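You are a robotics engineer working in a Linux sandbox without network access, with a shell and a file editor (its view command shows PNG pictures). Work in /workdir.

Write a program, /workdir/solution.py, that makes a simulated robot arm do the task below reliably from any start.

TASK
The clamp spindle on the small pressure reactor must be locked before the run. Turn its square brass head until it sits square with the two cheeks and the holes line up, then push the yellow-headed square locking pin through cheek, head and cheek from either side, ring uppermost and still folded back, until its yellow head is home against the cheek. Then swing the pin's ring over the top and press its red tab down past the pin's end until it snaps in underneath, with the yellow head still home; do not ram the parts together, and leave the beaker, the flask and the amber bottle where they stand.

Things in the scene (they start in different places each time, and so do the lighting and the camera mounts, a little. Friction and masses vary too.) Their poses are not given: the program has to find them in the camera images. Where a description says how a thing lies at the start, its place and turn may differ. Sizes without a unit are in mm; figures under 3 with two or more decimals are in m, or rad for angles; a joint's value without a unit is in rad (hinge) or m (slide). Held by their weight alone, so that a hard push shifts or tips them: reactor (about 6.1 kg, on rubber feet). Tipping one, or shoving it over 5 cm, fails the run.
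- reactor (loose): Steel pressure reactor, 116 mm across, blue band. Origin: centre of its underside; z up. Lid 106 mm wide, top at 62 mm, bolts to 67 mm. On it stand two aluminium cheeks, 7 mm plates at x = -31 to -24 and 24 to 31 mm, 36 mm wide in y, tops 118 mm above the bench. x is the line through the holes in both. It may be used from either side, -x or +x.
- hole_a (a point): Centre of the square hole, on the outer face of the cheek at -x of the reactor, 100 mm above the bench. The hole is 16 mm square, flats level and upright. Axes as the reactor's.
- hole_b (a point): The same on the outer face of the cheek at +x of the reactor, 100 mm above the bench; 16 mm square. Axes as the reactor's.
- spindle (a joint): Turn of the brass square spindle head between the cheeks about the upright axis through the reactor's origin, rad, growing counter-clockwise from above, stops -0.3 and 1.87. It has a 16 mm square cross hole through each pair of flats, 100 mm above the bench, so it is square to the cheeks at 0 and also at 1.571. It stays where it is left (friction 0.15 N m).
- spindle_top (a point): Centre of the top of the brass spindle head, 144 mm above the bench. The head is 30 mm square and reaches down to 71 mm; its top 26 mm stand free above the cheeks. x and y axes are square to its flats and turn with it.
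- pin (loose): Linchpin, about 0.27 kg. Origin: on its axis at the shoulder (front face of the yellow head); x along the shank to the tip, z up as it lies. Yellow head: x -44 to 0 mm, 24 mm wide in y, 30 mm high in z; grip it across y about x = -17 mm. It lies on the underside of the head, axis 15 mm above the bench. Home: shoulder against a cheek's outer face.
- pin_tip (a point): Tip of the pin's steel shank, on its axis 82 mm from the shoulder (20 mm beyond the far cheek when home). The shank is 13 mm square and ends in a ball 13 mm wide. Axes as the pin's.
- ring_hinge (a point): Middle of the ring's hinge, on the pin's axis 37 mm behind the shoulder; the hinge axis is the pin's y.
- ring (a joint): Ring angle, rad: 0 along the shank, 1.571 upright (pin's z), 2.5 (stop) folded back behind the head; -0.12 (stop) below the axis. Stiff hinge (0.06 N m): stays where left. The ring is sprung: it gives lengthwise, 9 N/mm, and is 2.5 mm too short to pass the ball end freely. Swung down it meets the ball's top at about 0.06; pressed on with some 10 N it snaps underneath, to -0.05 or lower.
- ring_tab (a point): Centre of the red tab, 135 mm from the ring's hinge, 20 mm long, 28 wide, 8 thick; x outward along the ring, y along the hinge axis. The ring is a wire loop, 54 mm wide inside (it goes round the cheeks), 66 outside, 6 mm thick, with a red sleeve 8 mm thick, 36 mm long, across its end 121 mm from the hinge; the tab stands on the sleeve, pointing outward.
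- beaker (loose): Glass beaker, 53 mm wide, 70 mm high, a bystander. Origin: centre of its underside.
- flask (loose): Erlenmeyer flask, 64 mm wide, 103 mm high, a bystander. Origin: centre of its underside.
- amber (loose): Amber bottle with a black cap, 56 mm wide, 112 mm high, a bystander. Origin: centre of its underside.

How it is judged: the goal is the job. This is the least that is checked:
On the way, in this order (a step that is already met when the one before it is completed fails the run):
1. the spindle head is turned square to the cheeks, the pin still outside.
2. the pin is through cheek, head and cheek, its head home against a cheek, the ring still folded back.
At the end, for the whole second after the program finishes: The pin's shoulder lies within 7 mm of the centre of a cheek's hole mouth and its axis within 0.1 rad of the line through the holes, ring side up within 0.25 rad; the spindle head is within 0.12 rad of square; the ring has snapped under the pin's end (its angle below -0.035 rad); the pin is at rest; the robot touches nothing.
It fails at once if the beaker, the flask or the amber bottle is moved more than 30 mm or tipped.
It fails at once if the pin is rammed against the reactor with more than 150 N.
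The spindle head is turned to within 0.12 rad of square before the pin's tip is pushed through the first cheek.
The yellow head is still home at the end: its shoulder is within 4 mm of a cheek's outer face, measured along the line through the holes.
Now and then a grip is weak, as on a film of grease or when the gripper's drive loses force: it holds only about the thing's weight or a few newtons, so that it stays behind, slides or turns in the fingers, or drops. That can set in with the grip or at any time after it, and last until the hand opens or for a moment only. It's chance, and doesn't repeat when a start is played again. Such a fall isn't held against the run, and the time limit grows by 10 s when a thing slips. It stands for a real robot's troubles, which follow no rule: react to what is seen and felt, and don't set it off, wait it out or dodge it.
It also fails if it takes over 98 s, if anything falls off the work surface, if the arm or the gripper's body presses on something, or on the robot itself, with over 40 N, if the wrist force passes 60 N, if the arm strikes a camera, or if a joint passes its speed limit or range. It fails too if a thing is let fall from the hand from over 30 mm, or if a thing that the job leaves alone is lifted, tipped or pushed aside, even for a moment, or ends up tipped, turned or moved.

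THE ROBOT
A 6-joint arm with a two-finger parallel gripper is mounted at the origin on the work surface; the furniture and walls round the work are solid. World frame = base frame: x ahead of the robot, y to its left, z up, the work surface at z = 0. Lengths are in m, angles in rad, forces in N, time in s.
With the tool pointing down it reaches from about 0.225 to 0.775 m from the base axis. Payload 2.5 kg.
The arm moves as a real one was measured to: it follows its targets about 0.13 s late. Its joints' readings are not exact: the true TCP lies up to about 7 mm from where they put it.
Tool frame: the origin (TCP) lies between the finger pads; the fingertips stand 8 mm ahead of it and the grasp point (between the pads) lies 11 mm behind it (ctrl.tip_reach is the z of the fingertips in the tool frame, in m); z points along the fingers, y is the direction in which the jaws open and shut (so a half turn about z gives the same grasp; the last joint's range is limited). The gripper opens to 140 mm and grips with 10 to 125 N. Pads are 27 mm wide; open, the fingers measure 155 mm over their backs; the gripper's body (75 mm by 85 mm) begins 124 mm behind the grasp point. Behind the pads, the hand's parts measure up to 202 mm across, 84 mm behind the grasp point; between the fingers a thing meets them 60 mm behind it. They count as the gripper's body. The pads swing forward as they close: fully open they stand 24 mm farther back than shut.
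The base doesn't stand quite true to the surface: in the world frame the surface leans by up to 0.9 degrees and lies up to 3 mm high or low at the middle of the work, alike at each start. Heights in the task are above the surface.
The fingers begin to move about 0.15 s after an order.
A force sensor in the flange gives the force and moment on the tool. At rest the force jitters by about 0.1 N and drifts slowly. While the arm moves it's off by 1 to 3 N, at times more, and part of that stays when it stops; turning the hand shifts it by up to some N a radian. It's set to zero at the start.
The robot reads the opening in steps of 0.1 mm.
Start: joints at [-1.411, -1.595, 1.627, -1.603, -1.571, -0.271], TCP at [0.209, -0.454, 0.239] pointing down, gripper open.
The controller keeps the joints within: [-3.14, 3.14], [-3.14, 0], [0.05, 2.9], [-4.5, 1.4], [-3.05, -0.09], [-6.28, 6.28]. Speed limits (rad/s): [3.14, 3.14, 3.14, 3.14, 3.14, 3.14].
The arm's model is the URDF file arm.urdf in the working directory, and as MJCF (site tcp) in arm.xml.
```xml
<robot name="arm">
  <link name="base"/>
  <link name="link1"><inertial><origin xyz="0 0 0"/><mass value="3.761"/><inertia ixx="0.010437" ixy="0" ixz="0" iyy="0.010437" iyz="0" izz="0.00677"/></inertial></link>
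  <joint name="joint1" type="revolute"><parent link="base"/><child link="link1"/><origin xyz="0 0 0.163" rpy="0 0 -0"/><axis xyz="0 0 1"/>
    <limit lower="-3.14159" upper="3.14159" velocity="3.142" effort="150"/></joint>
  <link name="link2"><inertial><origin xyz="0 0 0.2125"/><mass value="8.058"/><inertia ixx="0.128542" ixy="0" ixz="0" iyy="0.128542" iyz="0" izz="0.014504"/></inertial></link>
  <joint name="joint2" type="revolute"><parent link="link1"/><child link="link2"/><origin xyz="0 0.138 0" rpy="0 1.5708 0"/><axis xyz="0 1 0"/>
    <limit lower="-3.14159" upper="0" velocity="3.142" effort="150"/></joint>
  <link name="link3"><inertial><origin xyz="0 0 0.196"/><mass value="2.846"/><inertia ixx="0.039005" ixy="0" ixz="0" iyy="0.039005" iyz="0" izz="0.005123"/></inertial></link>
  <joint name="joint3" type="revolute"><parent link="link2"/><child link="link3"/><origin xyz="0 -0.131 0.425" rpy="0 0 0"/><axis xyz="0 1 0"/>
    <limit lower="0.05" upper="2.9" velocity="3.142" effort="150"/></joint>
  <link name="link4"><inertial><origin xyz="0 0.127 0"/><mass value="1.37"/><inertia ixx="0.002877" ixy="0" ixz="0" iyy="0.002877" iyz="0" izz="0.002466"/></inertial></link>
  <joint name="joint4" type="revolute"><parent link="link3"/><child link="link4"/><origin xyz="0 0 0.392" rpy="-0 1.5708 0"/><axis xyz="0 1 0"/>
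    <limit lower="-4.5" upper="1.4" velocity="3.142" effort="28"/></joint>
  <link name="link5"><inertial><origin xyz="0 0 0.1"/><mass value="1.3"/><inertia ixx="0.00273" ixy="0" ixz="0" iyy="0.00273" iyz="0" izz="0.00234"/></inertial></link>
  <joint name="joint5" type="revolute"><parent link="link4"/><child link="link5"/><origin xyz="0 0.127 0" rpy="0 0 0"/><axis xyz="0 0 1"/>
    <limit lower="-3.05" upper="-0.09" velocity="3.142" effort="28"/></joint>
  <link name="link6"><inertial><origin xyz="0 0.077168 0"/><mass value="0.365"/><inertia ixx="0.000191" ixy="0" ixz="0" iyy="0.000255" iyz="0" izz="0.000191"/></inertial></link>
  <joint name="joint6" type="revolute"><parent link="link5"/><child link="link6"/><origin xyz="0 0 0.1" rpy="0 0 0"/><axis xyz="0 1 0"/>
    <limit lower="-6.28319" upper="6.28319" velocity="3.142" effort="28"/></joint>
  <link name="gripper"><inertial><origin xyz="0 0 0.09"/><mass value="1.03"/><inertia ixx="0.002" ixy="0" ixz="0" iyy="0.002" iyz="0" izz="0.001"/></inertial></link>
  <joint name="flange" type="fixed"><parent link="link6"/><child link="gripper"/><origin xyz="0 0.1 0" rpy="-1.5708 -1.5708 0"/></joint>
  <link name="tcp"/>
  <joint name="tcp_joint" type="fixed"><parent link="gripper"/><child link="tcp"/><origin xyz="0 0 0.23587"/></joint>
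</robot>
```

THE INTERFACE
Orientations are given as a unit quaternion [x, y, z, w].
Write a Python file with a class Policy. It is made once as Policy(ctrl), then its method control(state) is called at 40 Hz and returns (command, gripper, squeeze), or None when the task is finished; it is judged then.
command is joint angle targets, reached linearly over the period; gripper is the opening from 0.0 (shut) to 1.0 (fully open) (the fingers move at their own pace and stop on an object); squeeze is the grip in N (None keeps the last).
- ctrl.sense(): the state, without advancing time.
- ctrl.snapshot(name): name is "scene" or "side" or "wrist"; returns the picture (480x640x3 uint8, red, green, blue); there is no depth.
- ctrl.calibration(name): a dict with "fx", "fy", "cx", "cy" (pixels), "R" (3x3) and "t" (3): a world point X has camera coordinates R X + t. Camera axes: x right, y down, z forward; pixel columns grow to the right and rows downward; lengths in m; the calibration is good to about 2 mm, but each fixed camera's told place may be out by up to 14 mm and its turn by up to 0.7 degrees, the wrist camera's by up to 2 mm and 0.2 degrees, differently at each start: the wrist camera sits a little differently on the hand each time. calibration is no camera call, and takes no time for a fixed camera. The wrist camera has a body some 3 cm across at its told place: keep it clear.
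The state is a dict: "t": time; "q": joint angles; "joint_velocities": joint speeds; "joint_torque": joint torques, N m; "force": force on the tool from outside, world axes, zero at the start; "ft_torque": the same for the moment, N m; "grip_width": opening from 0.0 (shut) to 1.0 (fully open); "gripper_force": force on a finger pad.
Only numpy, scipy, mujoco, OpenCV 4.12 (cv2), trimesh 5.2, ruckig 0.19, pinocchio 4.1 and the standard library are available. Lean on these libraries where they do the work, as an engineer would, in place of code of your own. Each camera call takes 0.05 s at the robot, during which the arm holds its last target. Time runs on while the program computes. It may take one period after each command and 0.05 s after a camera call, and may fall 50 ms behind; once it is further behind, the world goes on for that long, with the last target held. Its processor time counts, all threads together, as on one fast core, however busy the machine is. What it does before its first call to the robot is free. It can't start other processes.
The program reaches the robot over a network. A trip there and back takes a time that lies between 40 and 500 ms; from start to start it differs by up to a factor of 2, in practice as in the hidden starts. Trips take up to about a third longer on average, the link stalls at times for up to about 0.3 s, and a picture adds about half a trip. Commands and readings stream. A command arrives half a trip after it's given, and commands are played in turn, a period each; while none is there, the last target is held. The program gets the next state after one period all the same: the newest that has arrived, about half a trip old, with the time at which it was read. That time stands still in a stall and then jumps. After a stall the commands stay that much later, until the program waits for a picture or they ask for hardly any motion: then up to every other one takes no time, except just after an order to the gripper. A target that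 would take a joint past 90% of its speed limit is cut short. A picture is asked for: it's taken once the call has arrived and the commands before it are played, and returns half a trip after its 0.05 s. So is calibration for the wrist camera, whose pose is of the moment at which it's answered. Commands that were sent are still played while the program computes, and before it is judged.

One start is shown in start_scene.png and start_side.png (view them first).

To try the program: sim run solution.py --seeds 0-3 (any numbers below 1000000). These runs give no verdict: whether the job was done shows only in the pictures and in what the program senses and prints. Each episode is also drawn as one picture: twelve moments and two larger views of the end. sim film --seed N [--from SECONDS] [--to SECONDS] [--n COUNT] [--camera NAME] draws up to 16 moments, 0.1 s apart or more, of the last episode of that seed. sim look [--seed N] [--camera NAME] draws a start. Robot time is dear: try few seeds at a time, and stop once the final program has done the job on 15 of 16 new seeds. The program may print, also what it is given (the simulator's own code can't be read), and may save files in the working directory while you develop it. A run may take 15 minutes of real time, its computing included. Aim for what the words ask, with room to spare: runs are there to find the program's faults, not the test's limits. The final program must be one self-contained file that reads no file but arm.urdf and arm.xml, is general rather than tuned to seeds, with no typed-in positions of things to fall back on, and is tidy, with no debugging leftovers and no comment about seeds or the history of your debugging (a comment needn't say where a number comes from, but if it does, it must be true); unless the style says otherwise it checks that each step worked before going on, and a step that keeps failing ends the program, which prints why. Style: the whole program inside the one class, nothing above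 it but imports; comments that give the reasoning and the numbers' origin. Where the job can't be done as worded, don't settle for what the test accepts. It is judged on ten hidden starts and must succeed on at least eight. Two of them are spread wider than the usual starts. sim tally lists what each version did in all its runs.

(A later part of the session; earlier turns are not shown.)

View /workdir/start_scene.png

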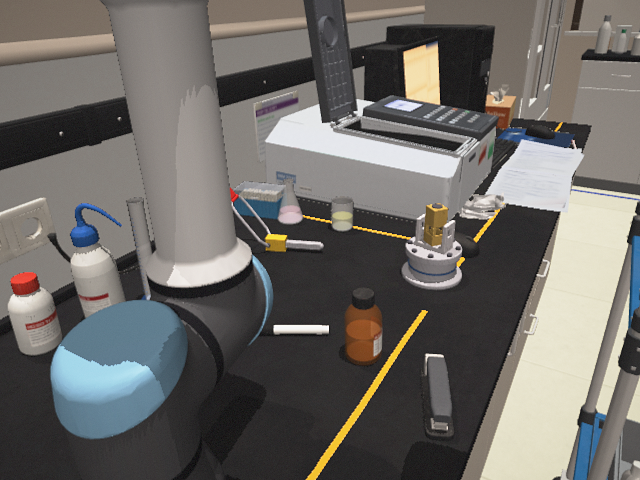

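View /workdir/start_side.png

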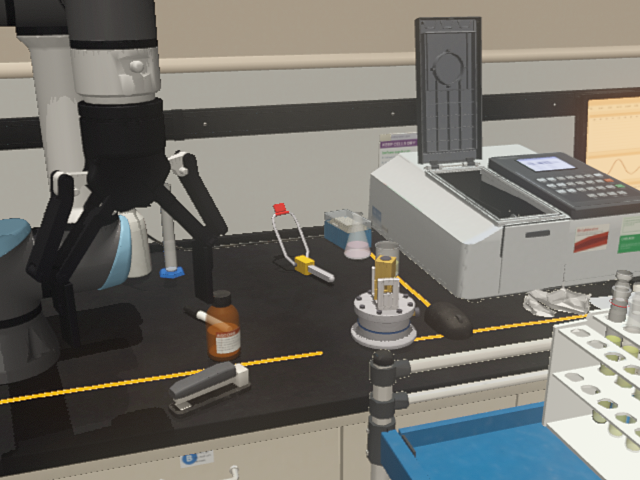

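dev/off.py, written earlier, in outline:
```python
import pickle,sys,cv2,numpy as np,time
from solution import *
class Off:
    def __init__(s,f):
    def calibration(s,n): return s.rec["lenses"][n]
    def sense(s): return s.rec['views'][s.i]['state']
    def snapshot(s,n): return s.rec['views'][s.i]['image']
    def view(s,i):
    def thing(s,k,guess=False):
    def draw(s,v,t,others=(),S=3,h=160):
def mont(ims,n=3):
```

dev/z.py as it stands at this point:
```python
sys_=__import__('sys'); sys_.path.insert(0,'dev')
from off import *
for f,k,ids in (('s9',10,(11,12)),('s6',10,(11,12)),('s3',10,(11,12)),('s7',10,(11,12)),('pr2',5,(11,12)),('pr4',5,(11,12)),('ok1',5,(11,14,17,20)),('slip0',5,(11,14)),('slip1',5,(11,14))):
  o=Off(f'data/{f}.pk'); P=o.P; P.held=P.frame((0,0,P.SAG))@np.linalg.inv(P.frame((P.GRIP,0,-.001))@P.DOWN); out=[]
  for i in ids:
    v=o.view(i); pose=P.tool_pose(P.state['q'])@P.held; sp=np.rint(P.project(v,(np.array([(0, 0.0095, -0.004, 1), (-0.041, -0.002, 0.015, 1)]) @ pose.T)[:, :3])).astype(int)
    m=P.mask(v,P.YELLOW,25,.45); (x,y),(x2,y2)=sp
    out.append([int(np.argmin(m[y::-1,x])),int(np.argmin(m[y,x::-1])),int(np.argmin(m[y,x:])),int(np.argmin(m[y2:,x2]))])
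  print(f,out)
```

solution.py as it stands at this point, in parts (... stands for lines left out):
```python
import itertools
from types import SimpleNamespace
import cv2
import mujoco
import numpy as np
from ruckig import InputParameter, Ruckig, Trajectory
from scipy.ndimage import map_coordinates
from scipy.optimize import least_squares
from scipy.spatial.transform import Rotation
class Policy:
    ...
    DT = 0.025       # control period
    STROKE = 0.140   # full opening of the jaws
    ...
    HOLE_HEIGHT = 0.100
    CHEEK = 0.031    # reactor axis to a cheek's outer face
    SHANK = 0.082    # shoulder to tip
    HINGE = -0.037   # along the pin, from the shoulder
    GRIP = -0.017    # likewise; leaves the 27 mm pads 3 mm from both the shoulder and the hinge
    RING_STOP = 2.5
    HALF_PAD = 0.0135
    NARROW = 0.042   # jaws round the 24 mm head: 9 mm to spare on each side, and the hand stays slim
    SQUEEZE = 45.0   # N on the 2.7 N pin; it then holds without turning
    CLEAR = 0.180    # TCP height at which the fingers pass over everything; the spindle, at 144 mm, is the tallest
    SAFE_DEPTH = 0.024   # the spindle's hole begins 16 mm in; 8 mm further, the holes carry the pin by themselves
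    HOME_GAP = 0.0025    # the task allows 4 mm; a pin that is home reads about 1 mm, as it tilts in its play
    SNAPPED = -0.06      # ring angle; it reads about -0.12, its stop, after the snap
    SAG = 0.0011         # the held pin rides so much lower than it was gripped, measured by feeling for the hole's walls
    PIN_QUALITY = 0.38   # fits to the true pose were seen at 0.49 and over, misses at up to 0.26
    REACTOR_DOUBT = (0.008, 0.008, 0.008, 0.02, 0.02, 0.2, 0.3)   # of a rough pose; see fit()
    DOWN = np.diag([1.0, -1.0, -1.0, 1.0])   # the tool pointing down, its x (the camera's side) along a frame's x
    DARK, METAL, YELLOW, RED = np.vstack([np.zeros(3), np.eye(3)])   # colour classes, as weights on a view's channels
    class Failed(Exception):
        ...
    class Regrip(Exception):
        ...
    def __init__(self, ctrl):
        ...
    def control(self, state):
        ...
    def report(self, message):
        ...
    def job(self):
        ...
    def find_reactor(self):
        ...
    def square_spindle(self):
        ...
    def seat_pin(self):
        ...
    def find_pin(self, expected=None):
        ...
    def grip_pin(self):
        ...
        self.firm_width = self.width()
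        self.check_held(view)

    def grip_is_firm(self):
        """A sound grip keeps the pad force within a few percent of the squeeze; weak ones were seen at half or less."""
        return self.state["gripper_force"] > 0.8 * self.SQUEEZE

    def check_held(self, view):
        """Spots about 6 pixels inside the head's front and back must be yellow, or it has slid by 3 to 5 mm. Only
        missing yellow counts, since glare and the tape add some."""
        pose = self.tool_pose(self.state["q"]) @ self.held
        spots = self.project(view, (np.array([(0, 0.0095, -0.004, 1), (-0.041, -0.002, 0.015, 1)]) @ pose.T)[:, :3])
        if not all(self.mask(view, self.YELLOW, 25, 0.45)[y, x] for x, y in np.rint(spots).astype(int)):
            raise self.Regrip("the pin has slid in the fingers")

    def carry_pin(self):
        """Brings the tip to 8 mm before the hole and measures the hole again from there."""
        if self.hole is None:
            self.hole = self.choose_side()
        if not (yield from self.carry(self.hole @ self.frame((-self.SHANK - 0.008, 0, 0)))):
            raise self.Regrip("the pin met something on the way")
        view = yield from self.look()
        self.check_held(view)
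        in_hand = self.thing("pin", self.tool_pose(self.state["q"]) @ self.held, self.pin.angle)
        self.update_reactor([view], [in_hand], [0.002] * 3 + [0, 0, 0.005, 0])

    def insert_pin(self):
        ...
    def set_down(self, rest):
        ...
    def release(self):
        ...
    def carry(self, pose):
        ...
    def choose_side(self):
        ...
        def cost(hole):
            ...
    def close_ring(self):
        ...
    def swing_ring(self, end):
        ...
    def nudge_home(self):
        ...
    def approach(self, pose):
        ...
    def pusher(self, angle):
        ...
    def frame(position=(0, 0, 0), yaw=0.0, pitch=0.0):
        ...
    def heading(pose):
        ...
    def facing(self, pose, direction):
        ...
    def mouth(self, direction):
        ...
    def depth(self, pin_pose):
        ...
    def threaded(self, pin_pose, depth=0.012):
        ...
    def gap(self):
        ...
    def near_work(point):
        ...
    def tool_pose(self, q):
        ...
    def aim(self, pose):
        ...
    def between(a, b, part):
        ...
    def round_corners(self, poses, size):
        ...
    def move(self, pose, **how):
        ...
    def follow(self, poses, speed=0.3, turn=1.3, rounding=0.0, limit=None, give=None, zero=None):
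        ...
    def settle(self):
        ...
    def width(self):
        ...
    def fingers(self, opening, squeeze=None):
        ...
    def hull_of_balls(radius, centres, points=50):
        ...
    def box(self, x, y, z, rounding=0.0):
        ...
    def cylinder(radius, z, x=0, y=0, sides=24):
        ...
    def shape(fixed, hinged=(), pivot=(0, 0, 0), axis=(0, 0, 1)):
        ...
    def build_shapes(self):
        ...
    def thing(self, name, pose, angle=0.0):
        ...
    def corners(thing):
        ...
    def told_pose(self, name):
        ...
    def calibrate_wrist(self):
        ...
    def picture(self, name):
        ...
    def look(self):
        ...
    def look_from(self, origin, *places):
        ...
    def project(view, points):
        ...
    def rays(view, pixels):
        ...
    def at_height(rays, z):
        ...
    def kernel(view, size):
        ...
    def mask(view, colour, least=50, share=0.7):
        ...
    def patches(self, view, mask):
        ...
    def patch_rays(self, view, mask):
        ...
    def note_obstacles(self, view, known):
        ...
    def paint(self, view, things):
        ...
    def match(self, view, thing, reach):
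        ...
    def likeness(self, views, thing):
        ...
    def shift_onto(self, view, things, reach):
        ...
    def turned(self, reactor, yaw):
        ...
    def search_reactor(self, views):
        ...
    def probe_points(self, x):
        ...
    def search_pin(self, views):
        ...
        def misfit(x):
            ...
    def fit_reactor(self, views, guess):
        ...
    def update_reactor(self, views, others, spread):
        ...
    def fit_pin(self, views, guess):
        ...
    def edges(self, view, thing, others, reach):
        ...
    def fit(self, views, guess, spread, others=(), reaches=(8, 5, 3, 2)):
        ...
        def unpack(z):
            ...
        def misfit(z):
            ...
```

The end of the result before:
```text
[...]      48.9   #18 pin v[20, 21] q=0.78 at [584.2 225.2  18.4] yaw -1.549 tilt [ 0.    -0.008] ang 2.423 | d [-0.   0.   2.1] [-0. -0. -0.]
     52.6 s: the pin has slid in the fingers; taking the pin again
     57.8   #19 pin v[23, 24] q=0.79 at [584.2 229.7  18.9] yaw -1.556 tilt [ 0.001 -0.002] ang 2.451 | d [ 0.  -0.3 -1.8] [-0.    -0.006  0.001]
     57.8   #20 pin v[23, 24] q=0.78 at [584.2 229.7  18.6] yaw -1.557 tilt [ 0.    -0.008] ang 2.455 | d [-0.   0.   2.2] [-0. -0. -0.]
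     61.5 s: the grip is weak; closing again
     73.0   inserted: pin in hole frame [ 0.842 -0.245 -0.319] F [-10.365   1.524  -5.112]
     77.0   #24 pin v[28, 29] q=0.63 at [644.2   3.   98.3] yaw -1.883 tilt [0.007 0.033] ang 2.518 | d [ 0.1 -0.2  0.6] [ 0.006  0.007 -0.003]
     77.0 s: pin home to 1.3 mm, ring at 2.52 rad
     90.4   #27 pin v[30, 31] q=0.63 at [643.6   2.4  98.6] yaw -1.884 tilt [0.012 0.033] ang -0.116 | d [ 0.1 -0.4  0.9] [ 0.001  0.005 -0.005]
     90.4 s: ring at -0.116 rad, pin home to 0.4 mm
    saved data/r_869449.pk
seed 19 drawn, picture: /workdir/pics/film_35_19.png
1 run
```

```bash
cd /workdir; cp data/r_869449.pk data/s19.pk; cat > dev/z.py <<'E'
sys_=__import__('sys'); sys_.path.insert(0,'dev')
from off import *
o=Off('data/s19.pk'); P=o.P; P.held=P.frame((0,0,P.SAG))@np.linalg.inv(P.frame((P.GRIP,0,-.001))@P.DOWN); ims=[]
for i in (12,22,25,26,27):
    v=o.view(i); pose=P.tool_pose(P.state['q'])@P.held; sp=np.rint(P.project(v,(np.array([(0, 0.0095, -0.004, 1), (-0.041, -0.002, 0.015, 1)]) @ pose.T)[:, :3])).astype(int)
    im=v.image[...,::-1].copy()
    for x,y in sp: im[y,x]=(255,0,0); print(i,v.colours[y,x],v.image[y,x],P.width(),P.state['gripper_force'])
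    ims.append(cv2.resize(im[200:400,210:340],None,fx=3,fy=3,interpolation=0))
mont(ims,5)
E
python dev/z.py
```

View /workdir/m.png

```text
12 [160.  83.   0.] [253 243 160] 0.022113 46.97175979614258
12 [ 38. 211.   0.] [255 249  38] 0.022113 46.97175979614258
22 [174.  76.   0.] [255 250 174] 0.022113 46.898794770240784
22 [ 43. 210.   0.] [255 253  43] 0.022113 46.898794770240784
25 [166.  80.   0.] [254 246 166] 0.022932 25.99739134311676
25 [ 42. 209.   0.] [255 251  42] 0.022932 25.99739134311676
26 [168.  80.   0.] [254 248 168] 0.022113 46.39416575431824
26 [ 42. 210.   0.] [255 252  42] 0.022113 46.39416575431824
27 [62. 68.  0.] [160 130  62] 0.022113 45.871381759643555
27 [ 11. 125.   0.] [182 136  11] 0.022113 45.871381759643555
```

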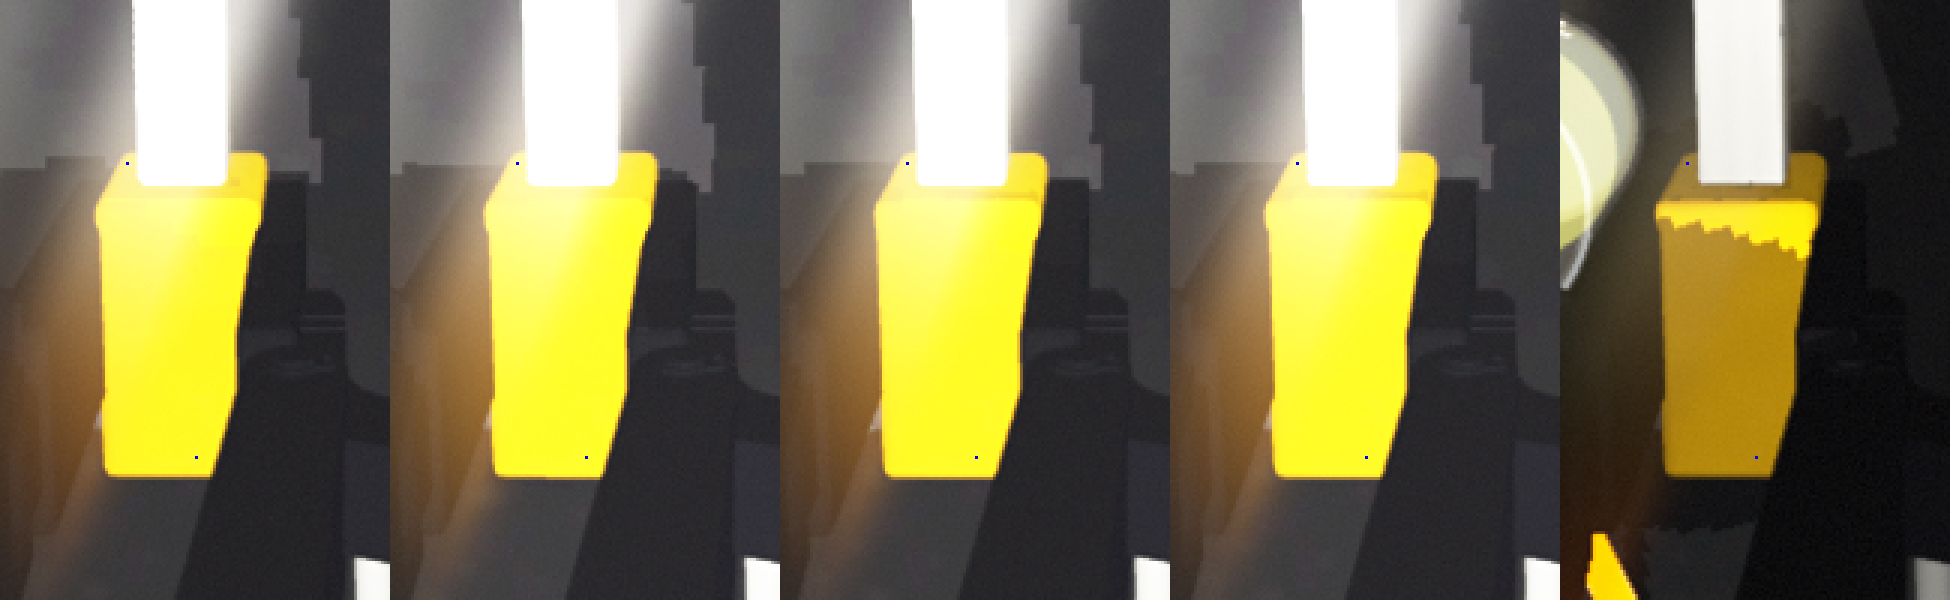

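```bash
cd /workdir; python - <<'E'
s=open('solution.py').read()
a=s.index('    def check_held'); b=s.index('    def carry_pin')
s=s[:a]+'''    def check_held(self, view):
        """Spots on the head's top, near its front and its back, must be yellow, or it has slid by several mm. Only
        missing yellow counts, since glare and the tape add some; and little is asked, since glare also pales it."""
        pose = self.tool_pose(self.state["q"]) @ self.held
        spots = self.project(view, np.array([(pose @ (x, 0.002, 0.015, 1))[:3] for x in (-0.002, -0.040)]))
        yellow = self.mask(view, self.YELLOW, 25, 0.15)
        if not all(yellow[y, x] for x, y in np.rint(spots).astype(int)):
            raise self.Regrip("the pin has slid in the fingers")

'''+s[b:]
open('solution.py','w').write(s)
E
cat > dev/z.py <<'E'
sys_=__import__('sys'); sys_.path.insert(0,'dev')
from off import *
import glob
for f in sorted(glob.glob('data/*.pk')):
  if 'p1_' in f or '/f' in f: continue
  o=Off(f); P=o.P; P.held=P.frame((0,0,P.SAG))@np.linalg.inv(P.frame((P.GRIP,0,-.001))@P.DOWN); out=[]
  for i,r in enumerate(o.rec['views']):
    if r['name']!='wrist' or not 21<r['state']['grip_width']*140<24: continue
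    v=o.view(i); pose=P.tool_pose(P.state['q'])@P.held; sp=np.rint(P.project(v,np.array([(pose @ (x, 0.002, 0.015, 1))[:3] for x in (-0.002, -0.040)]))).astype(int)
    out.append(int(min(v.colours[y-2:y+3,x-2:x+3,1].min() for x,y in sp)))
  print(f[5:-3],out,end='; ')
E
python dev/z.py; echo; sed -n 1,420p solution.py
```

```text
lean8 [213, 153]; lean9 [139, 151, 141, 119]; multi8 [212, 155, 211, 155, 0, 215, 213, 155]; ok1 [205, 212, 159, 160, 30]; pr2 [197, 198]; pr4 [179, 131]; pr5 [193, 167]; r_007455 [190, 119]; r_073634 [212, 155, 211, 155, 0, 215, 213, 155]; r_668433 [219, 124]; r_730152 [193, 167]; r_770536 [182, 0]; r_773225 [203, 157]; r_785184 [203, 161, 137]; r_809423 [202, 90]; r_834493 [212, 207, 140]; r_869449 [102, 11, 87, 95, 95, 122]; r_870919 [204, 199]; r_880357 [192, 191, 134]; r_881892 [152, 153, 140]; r_908033 [205, 212, 159, 160, 30]; r_909534 [139, 151, 141, 119]; r_951220 [197, 198]; r_970215 [135, 132]; r_978434 [139, 91, 138, 88]; r_985119 [182, 88]; r_995481 [179, 131]; s19 [102, 11, 87, 95, 95, 122]; s3 [182, 88]; s6 [204, 199]; s7 [202, 90]; s9 [139, 119, 137, 119, 139, 119, 137, 120, 138, 120, 136, 117]; slip0 [185, 0]; slip1 [182, 0]; 
import itertools
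from types import SimpleNamespace

import cv2
import mujoco
import numpy as np
from ruckig import InputParameter, Ruckig, Trajectory
from scipy.ndimage import map_coordinates
from scipy.optimize import least_squares
from scipy.spatial.transform import Rotation


class Policy:
    """Squares the spindle, pushes the linchpin home and snaps its ring shut.

    The job is a generator that yields once per control period. The fixed cameras only say where to look. Everything
    that is touched is measured with the wrist camera, by fitting the outline of a model to the edges in the picture:
    the arm's 7 mm error is then nearly the same in the measurement and in the move, and cancels.
    Poses are 4x4 matrices in the world frame. Lengths are in m, except in the models, which are written in mm.
    """

    DT = 0.025       # control period
    STROKE = 0.140   # full opening of the jaws

    # From the task's description.
    HOLE_HEIGHT = 0.100
    CHEEK = 0.031    # reactor axis to a cheek's outer face
    SHANK = 0.082    # shoulder to tip
    HINGE = -0.037   # along the pin, from the shoulder
    GRIP = -0.017    # likewise; leaves the 27 mm pads 3 mm from both the shoulder and the hinge
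    RING_STOP = 2.5
    HALF_PAD = 0.0135

    NARROW = 0.042   # jaws round the 24 mm head: 9 mm to spare on each side, and the hand stays slim
    SQUEEZE = 45.0   # N on the 2.7 N pin; it then holds without turning
    CLEAR = 0.180    # TCP height at which the fingers pass over everything; the spindle, at 144 mm, is the tallest
    SAFE_DEPTH = 0.024   # the spindle's hole begins 16 mm in; 8 mm further, the holes carry the pin by themselves
    HOME_GAP = 0.0025    # the task allows 4 mm; a pin that is home reads about 1 mm, as it tilts in its play
    SNAPPED = -0.06      # ring angle; it reads about -0.12, its stop, after the snap
    SAG = 0.0011         # the held pin rides so much lower than it was gripped, measured by feeling for the hole's walls
    PIN_QUALITY = 0.38   # fits to the true pose were seen at 0.49 and over, misses at up to 0.26
    REACTOR_DOUBT = (0.008, 0.008, 0.008, 0.02, 0.02, 0.2, 0.3)   # of a rough pose; see fit()

    DOWN = np.diag([1.0, -1.0, -1.0, 1.0])   # the tool pointing down, its x (the camera's side) along a frame's x
    DARK, METAL, YELLOW, RED = np.vstack([np.zeros(3), np.eye(3)])   # colour classes, as weights on a view's channels

    class Failed(Exception):
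        """A step cannot be done; the program ends."""

    class Regrip(Exception):
        """The grip on the pin is no good; the pin is to be set down and taken again."""

    def __init__(self, ctrl):
        cv2.setNumThreads(1)
        self.arm = mujoco.MjModel.from_xml_path("arm.xml")
        self.arm_data = mujoco.MjData(self.arm)
        self.shapes = self.build_shapes()
        self.ctrl = ctrl
        self.state = ctrl.sense()
        self.lenses = {name: ctrl.calibration(name) for name in ("scene", "side", "wrist")}
        self.q = np.array(self.state["q"])
        self.goal = self.tool_pose(self.q)
        self.mount = np.linalg.inv(self.goal) @ self.told_pose("wrist")
        self.opening, self.squeeze = self.STROKE, self.SQUEEZE
        self.image_shift = {}            # fixed cameras: pixels by which the told calibration is out
        self.obstacles = np.zeros((0, 2))
        self.reactor = self.pin = None
        self.hole = None                 # mouth of the hole in use, x pointing into it
        self.held = None                 # the pin's pose in the tool frame
        self.firm_width = None           # the jaws' width at the grip, for as long as the grip is watched
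        self.steps = self.job()

    def control(self, state):
        self.state = state
        try:
            # A slip may be over before the next reading, but it leaves the pads deeper on the head: 0.5 mm was seen for
            # a slide of 4 mm, while a sound grip reads the same to 0.1 mm throughout.
            if self.firm_width and not (self.grip_is_firm() and abs(self.width() - self.firm_width) < 0.00035):
                self.steps.throw(self.Regrip("the grip has slipped"))
            else:
                next(self.steps)
        except StopIteration:
            return None
        except self.Failed as reason:
            self.report(f"giving up: {reason}")
            return None
        return self.q, self.opening / self.STROKE, self.squeeze

    def report(self, message):
        print(f"{self.state['t']:5.1f} s: {message}")

    # ---------------------------------------------------------------- the job

    def job(self):
        self.calibrate_wrist()
        yield from self.find_reactor()
        yield from self.square_spindle()
        yield from self.seat_pin()
        yield from self.close_ring()

    def find_reactor(self):
        """Tries the likeliest yellow patches of the fixed cameras as the brass head, and checks from close by."""
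        fixed = [self.picture("side"), self.picture("scene")]
        for guess in self.search_reactor(fixed):
            # The hand faces across the arm, so that leaning it back takes no more reach.
            x, y = guess.pose[:2, 3]
            stand = self.facing(self.frame((x, y, 0), np.arctan2(x, -y)), self.goal[:3, 0])
            yield from self.move(stand @ self.frame((-0.06, 0.02, 0.22)) @ self.DOWN)
            top = yield from self.look()
            reactor = self.fit_reactor([top], self.shift_onto(top, [guess], 45))
            if reactor.quality < 0.65:
                continue
            # The eight bolts fix the turn only up to 45 degrees. The cheeks settle it, but they show against the lid
            # only from the side.
            yield from self.move(stand @ self.frame((-0.09, 0.02, 0.19), pitch=-0.4) @ self.DOWN)
            slant = yield from self.look()
            turns = [self.fit([top, slant], self.turned(reactor, a), self.REACTOR_DOUBT, reaches=(4, 2)) for a in np.arange(4) * np.pi / 4]
            # The true turn was seen to lead by about 0.18 in likeness and 0.03 in quality, so the two get a like say.
            self.reactor = max(turns, key=lambda t: self.likeness([*fixed, slant], t) + 4 * t.quality)
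            self.image_shift = {view.name: self.match(view, self.reactor, 25)[1] for view in fixed}
            self.note_obstacles(slant, [self.reactor])
            return
        raise self.Failed("the reactor was not found in the pictures")

    def square_spindle(self):
        """Turns the head the short way, which always lies within its stops."""
        stand = self.facing(self.reactor.pose, self.goal[:3, 0])
        for turns_left in range(4, -1, -1):
            error = (self.reactor.angle + np.pi / 4) % (np.pi / 2) - np.pi / 4
            if abs(error) < 0.035:   # takes up a third of the 3 mm play over the head's 30 mm
                self.report(f"spindle square to {error:.3f} rad")
                return
            if not turns_left:
                raise self.Failed(f"the spindle stays {error:.2f} rad out of square")
            self.opening = 0.055
            yield from self.move(stand @ self.frame((0, 0, self.CLEAR), error) @ self.DOWN)
            yield from self.fingers(0.055)
            # The fingertips stop 6 mm above the cheeks.
            if (yield from self.move(stand @ self.frame((0, 0, 0.132), error) @ self.DOWN, speed=0.06, limit=15)):
                yield from self.fingers(0.0, 25)   # 0.15 N m over the pads' width needs 6 N
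                yield from self.move(stand @ self.frame((0, 0, 0.132)) @ self.DOWN, turn=0.7, limit=30, give=np.diag([1, 1, 0]))
                yield from self.settle()
                yield from self.fingers(0.055)
            yield from self.move(stand @ self.frame((0, 0, self.CLEAR)) @ self.DOWN)
            views = yield from self.look_from(stand, (0, 0, self.CLEAR), (-0.072, 0.02, self.CLEAR))
            self.reactor = self.fit_reactor(views, self.reactor)
            stand = self.facing(self.reactor.pose, stand[:3, 0])

    def seat_pin(self):
        """Takes the pin from wherever it is, on the bench or part of the way in, until it is seen to be home."""
        yield from self.find_pin()
        rest = self.pin.pose
        for _ in range(5):
            try:
                yield from self.grip_pin()
                if not self.threaded(self.pin.pose):
                    yield from self.carry_pin()
                yield from self.insert_pin()
            except self.Regrip as reason:
                self.report(f"{reason}; taking the pin again")
                self.firm_width = None
                yield from self.set_down(rest)
            yield from self.release()
            yield from self.find_pin(self.pin)
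            if self.threaded(self.pin.pose) and self.gap() < self.HOME_GAP:
                self.report(f"pin home to {self.gap() * 1000:.1f} mm, ring at {self.pin.angle:.2f} rad")
                return
        raise self.Failed("the pin could not be pushed home")

    def find_pin(self, expected=None):
        """Measures the pin from above where it is expected, or else where the cameras show it."""
        guesses = [expected] if expected else self.search_pin([self.picture(name) for name in self.lenses])
        for attempt in range(4):
            if not guesses:
                break
            # Two pictures along the pin, from above its ring: one has all of it, and the pair gives its height.
            # On the bench the hand does not go behind the head, where the wall may be.
            guess = guesses[0]
            z = max(0.2, self.corners(guess)[:, 2].max() + 0.015)
            along = (0.09, 0.01) if guess.angle < 1 else (self.GRIP, -0.085 if self.threaded(guess.pose) else 0.055)
            level = self.frame(guess.pose[:3, 3] * (1, 1, 0), self.heading(guess.pose))
            places = sorted(((x, 0, z) for x in along), key=lambda p: np.linalg.norm(level @ (*p, 1) - self.goal[:, 3]))
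            yield from self.move(self.frame((0, 0, max(0, z - self.goal[2, 3]))) @ self.goal)
            views = yield from self.look_from(level, *places)
            pin = self.fit_pin(views, guess)
            if pin.quality < self.PIN_QUALITY:
                found = self.search_pin([*views, self.picture("side"), self.picture("scene")])
                pin = max([pin, *(self.fit_pin(views, g) for g in found)], key=lambda p: p.quality)
                guesses = found[attempt:]
            if pin.quality >= self.PIN_QUALITY:
                if np.linalg.norm((pin.pose - guess.pose)[:2, 3]) < 0.06:
                    self.pin = pin
                    for view in views:
                        self.note_obstacles(view, [self.reactor, pin])
                    return
                guesses = [pin]   # seen only from afar, which is too rough to grip by
        raise self.Failed("the pin was not found in the pictures")

    def grip_pin(self):
        if abs(self.pin.pose[2, 1]) > 0.5 or self.pin.pose[2, 2] < 0.2:
            raise self.Failed("the pin has come to lie on its side or back, where the hand cannot take it")
        if self.pin.angle < 1.7:
            raise self.Failed("the ring has been knocked forward and is in the hand's way")
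        # A fallen pin may lean on the lid or on its ring. The hand follows it up to 0.6 rad, which keeps its body off
        # the bench, and grips 6 mm farther from the hinge. That grip serves only to lay the pin flat again.
        pitch = -np.arcsin(self.pin.pose[2, 0])
        leaning = self.pin.pose[2, 2] < np.cos(0.15) and not self.threaded(self.pin.pose)
        place = (self.GRIP + 0.006 * leaning, 0, -0.001)   # the fingertips stop 6 mm above the head's underside
        grasp = self.pin.pose @ self.frame(place, pitch=np.clip(pitch, -0.6, 0.6) - pitch) @ self.DOWN
        self.opening = self.NARROW
        yield from self.move(grasp @ self.frame((0, 0, -0.14)))
        yield from self.fingers(self.NARROW)
        yield from self.move(grasp @ self.frame((0, 0, -0.035)))
        if not (yield from self.move(grasp, speed=0.05, limit=12)):
            raise self.Regrip("the fingers met something on the way down")
        for _ in range(3):
            yield from self.fingers(0.0, self.SQUEEZE)
            view = yield from self.look()
            if not 0.020 < self.width() < (0.032 if leaning else 0.026):   # the head reads 22 mm, the hinge 28 mm
                raise self.Regrip("the jaws did not close on the head")
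            if self.grip_is_firm():
                break
            self.report("the grip is weak; closing again")
            yield from self.fingers(self.NARROW)
        else:
            raise self.Regrip("the grip stays weak")
        self.held = self.frame((0, 0, self.SAG)) @ np.linalg.inv(grasp) @ self.pin.pose
        if leaning:
            raise self.Regrip("the pin does not lie flat")
        self.firm_width = self.width()
        self.check_held(view)

    def grip_is_firm(self):
        """A sound grip keeps the pad force within a few percent of the squeeze; weak ones were seen at half or less."""
        return self.state["gripper_force"] > 0.8 * self.SQUEEZE

    def check_held(self, view):
        """Spots on the head's top, near its front and its back, must be yellow, or it has slid by several mm. Only
        missing yellow counts, since glare and the tape add some; and little is asked, since glare also pales it."""
        pose = self.tool_pose(self.state["q"]) @ self.held
        spots = self.project(view, np.array([(pose @ (x, 0.002, 0.015, 1))[:3] for x in (-0.002, -0.040)]))
        yellow = self.mask(view, self.YELLOW, 25, 0.15)
        if not all(yellow[y, x] for x, y in np.rint(spots).astype(int)):
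            raise self.Regrip("the pin has slid in the fingers")

    def carry_pin(self):
        """Brings the tip to 8 mm before the hole and measures the hole again from there."""
        if self.hole is None:
            self.hole = self.choose_side()
        if not (yield from self.carry(self.hole @ self.frame((-self.SHANK - 0.008, 0, 0)))):
            raise self.Regrip("the pin met something on the way")
        view = yield from self.look()
        self.check_held(view)
        in_hand = self.thing("pin", self.tool_pose(self.state["q"]) @ self.held, self.pin.angle)
        self.update_reactor([view], [in_hand], [0.002] * 3 + [0, 0, 0.005, 0])

    def insert_pin(self):
        """Pushes along the holes and gives way across them; the ball finds the mouth."""
        to_hand = np.linalg.inv(self.held)
        across = self.hole[:3, 1:3] @ self.hole[:3, 1:3].T
        depth = self.depth(self.goal @ self.held)
        yield from self.move(self.hole @ self.frame((depth - self.SHANK, 0, 0)) @ to_hand, speed=0.02, turn=0.3, limit=20)
        zero = self.state["force"].copy()
        # Slowly into the first cheek, and slowly for the last 4 mm. The goal lies 4 mm beyond home, so that the push
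        # ends on the shoulder's contact; with the link's delay that comes to some 15 N.
        for goal, speed, limit in ((0.008, 0.012, 15), (self.SHANK - 0.004, 0.02, 15), (self.SHANK + 0.004, 0.006, 10)):
            travel = goal - self.depth(self.goal @ self.held)
            pose = self.frame(travel * self.hole[:3, 0]) @ self.goal
            if travel > 0 and not (yield from self.move(pose, speed=speed, limit=limit, give=across, zero=zero)):
                break
        depth = self.depth(self.goal @ self.held)
        if depth < self.SHANK - 0.004:
            raise self.Regrip(f"the pin is blocked {depth * 1000:.0f} mm in")

    def set_down(self, rest):
        """Lays a pin that is still in the fingers back where it lay at first, unless the holes carry it."""
        if self.held is None or self.threaded(self.tool_pose(self.state["q"]) @ self.held, self.SAFE_DEPTH):
            return
        self.squeeze = 100.0   # more squeeze is all that can help a slippery grip on the way
        pose, to_hand = self.goal @ self.held, np.linalg.inv(self.held)
        if self.threaded(pose, -0.01):
            back = (self.depth(pose) + 0.01) * self.hole[:3, 0]
            yield from self.move(self.frame(-back) @ self.goal, speed=0.06, limit=30)
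        above = self.frame((0, 0, 0.025)) @ rest   # it may hang 20 mm lower than it was gripped
        if self.width() > 0.002:   # else the jaws have shut on nothing
            if np.linalg.norm((pose - rest)[:2, 3]) > 0.01:
                yield from self.carry(above)
            elif pose[2, 3] > above[2, 3]:
                yield from self.move(above @ to_hand, speed=0.15, limit=20)
        if self.width() > 0.002:
            self.squeeze = 15.0   # the bench can then push it back in the fingers, and not against the arm
            yield from self.move(self.frame((0, 0, 0.002)) @ rest @ to_hand, speed=0.014, limit=6)

    def release(self):
        self.firm_width = None
        yield from self.settle()
        if self.held is not None:
            self.pin.pose, self.held = self.tool_pose(self.state["q"]) @ self.held, None
        yield from self.fingers(self.NARROW)
        yield from self.move(self.goal @ self.frame((0, 0, -0.12)))

    def carry(self, pose):
        """Takes the held pin up, across and down to a pose. Returns False if it meets something."""
        start = self.goal @ self.held
        # With its axis at 130 mm the pin clears the 112 mm bottle; it goes over the spindle only if it has to pass near.
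        ends = np.array([(p @ (x, 0, 0, 1))[:2] for p in (start, pose) for x in (-0.15, self.SHANK)], np.float32)
        distance = -cv2.pointPolygonTest(cv2.convexHull(ends), self.reactor.pose[:2, 3].tolist(), True)
        height = 0.130 if distance > 0.036 else self.CLEAR
        # A pin that leans on the lid is drawn back as it is levelled, so that its tip keeps off the cheek.
        back = self.SHANK * (1 - start[2, 2]) * 2
        up, over = (self.frame((*p[:2, 3], height), self.heading(p)) for p in (start, pose))
        to_hand = np.linalg.inv(self.held)
        path = [p @ to_hand for p in (up @ self.frame((-back, 0, 0)), over, pose)]
        return (yield from self.follow(path, speed=0.22, rounding=0.025, limit=20))

    def choose_side(self):
        """The side that needs the least turning, unless it is out of reach or something stands behind it."""
        def cost(hole):
            farthest = [np.hypot(*(hole @ (x, 0, 0, 1))[:2]) for x in (-0.18, 0.11)]   # the ends of the ring's swing
            local = (self.obstacles - hole[:2, 3]) @ hole[:2, :2]
            blocked = ((np.abs(local[:, 0] + 0.095) < 0.045) & (np.abs(local[:, 1]) < 0.01)).sum() > 10
            return 8 * (min(farthest) < 0.225 or max(farthest) > 0.775) + 4 * blocked - hole[:3, 0] @ self.pin.pose[:3, 0]
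        return min((self.mouth(sign * self.reactor.pose[:3, 0]) for sign in (1, -1)), key=cost)

    def close_ring(self):
        """Goes on until the ring is seen under the ball and the head is seen home."""
        for attempt in range(4):
            self.opening = 0.0
            if self.pin.angle > self.SNAPPED:
                yield from self.swing_ring(-0.135 - 0.015 * attempt)   # just past its stop, and 2 mm more at each retry
            else:
                yield from self.nudge_home()
            yield from self.find_pin(self.pin)
            if not self.threaded(self.pin.pose):
                raise self.Failed("the pin has come out of the holes")
            self.report(f"ring at {self.pin.angle:.3f} rad, pin home to {self.gap() * 1000:.1f} mm")
            if self.pin.angle <= self.SNAPPED and self.gap() < self.HOME_GAP:
                return
        raise self.Failed("the ring does not snap shut with the head home")

    def swing_ring(self, end):
        """Pushes the ring over with the shut fingers. That needs no grip, and all along it drives the pin homeward."""
        angles = np.linspace(self.pin.angle + 0.15, end, 80)
        path = np.array([self.pusher(a) for a in angles])
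        free = angles > 0.16   # it meets the ball at 0.06, or at 0.11 with the pin tilted in its play
        yield from self.approach(path[0])
        if not free.any() or (yield from self.follow(path[free], speed=0.1, limit=15)):
            yield from self.follow(path[~free], speed=0.016, limit=25)   # the snap takes some 10 N
        yield from self.settle()
        reached = angles[np.linalg.norm((path - self.goal)[:, :3, 3], axis=1).argmin()]
        self.pin.angle = max(reached, -0.11)

    def nudge_home(self):
        """With the ring shut, the back of the 44 mm head is free to be pushed on."""
        behind = self.hole @ self.frame((-self.gap() - 0.044 - self.HALF_PAD - 0.005, 0, 0.003)) @ self.DOWN
        yield from self.approach(behind)
        yield from self.move(behind @ self.frame((self.gap() + 0.008, 0, 0)), speed=0.006, limit=8)
        yield from self.move(behind, speed=0.03)
        self.pin.pose = self.hole

    def approach(self, pose):
        """Comes down on a pose from above the ring, with the fingers shut."""
        over = self.frame((0, 0, max(self.goal[2, 3] - pose[2, 3], 0.03))) @ pose
        yield from self.follow([self.frame((0, 0, over[2, 3] - self.goal[2, 3])) @ self.goal, over], rounding=0.02)
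        yield from self.fingers(0.0, 30)
        yield from self.move(self.frame((0, 0, 0.015)) @ pose, speed=0.2)
        if not (yield from self.move(pose, speed=0.05, limit=12)):
            raise self.Failed("the fingers met something beside the ring")

    def pusher(self, angle):
        """The tool's pose, pointing down, when its fingers hold the ring at an angle. The tab is 8 mm thick and spans
        125 to 145 mm from the hinge; x and z are those of the fingertips' leading edge."""
        c, s = np.cos(angle), np.sin(angle)
        if angle > np.pi / 2:
            # The tab's end bears on the fingers' side. They rise faster than it does, so friction lifts and cannot jam.
            overlap = np.interp(angle, (np.pi / 2, self.RING_STOP), (0.011, 0.018))
            x, z = 0.145 * c - 0.004 * s, 0.145 * s + 0.004 * c - overlap
        else:
            # The edge bears on the tab's back, then slides out beyond it: the 27 mm tips keep clear of the ball, and
            # drag the pin homeward while the ring stretches.
            r = np.interp(angle, (-0.13, 0.15, 0.6), (0.157, 0.152, 0.134))
            x, z = r * c - 0.004 * s, min(r, 0.145 if angle > 0 else 0.130) * s + 0.004 * c
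        return self.hole @ self.frame((self.HINGE - self.gap() + x - self.HALF_PAD, 0, z + self.ctrl.tip_reach)) @ self.DOWN

    # ---------------------------------------------------------------- geometry

    @staticmethod
    def frame(position=(0, 0, 0), yaw=0.0, pitch=0.0):
        pose = np.eye(4)
        pose[:3, :3] = Rotation.from_euler("ZY", (yaw, pitch)).as_matrix()
        pose[:3, 3] = position
        return pose

    @staticmethod
    def heading(pose):
        return np.arctan2(pose[1, 0], pose[0, 0])

    def facing(self, pose, direction):
        return pose if pose[:3, 0] @ direction > 0 else pose @ self.frame(yaw=np.pi)

    def mouth(self, direction):
        return self.facing(self.reactor.pose, direction) @ self.frame((-self.CHEEK, 0, self.HOLE_HEIGHT))

    def depth(self, pin_pose):
        """How far the tip is into the first cheek."""
        return (np.linalg.inv(self.hole) @ pin_pose @ (self.SHANK, 0, 0, 1))[0]

    def threaded(self, pin_pose, depth=0.012):
        """Whether the pin lies along the holes with its tip so far in."""
        if self.hole is None or pin_pose[:3, 0] @ self.hole[:3, 0] < 0.9:
            return False
        tip = np.linalg.inv(self.hole) @ pin_pose @ (self.SHANK, 0, 0, 1)
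        return depth < tip[0] < self.SHANK + 0.01 and np.hypot(*tip[1:3]) < 0.012

    def gap(self):
        """From the shoulder to the cheek."""
        return -(np.linalg.inv(self.hole) @ self.pin.pose)[0, 3]

    @staticmethod
    def near_work(point):
```

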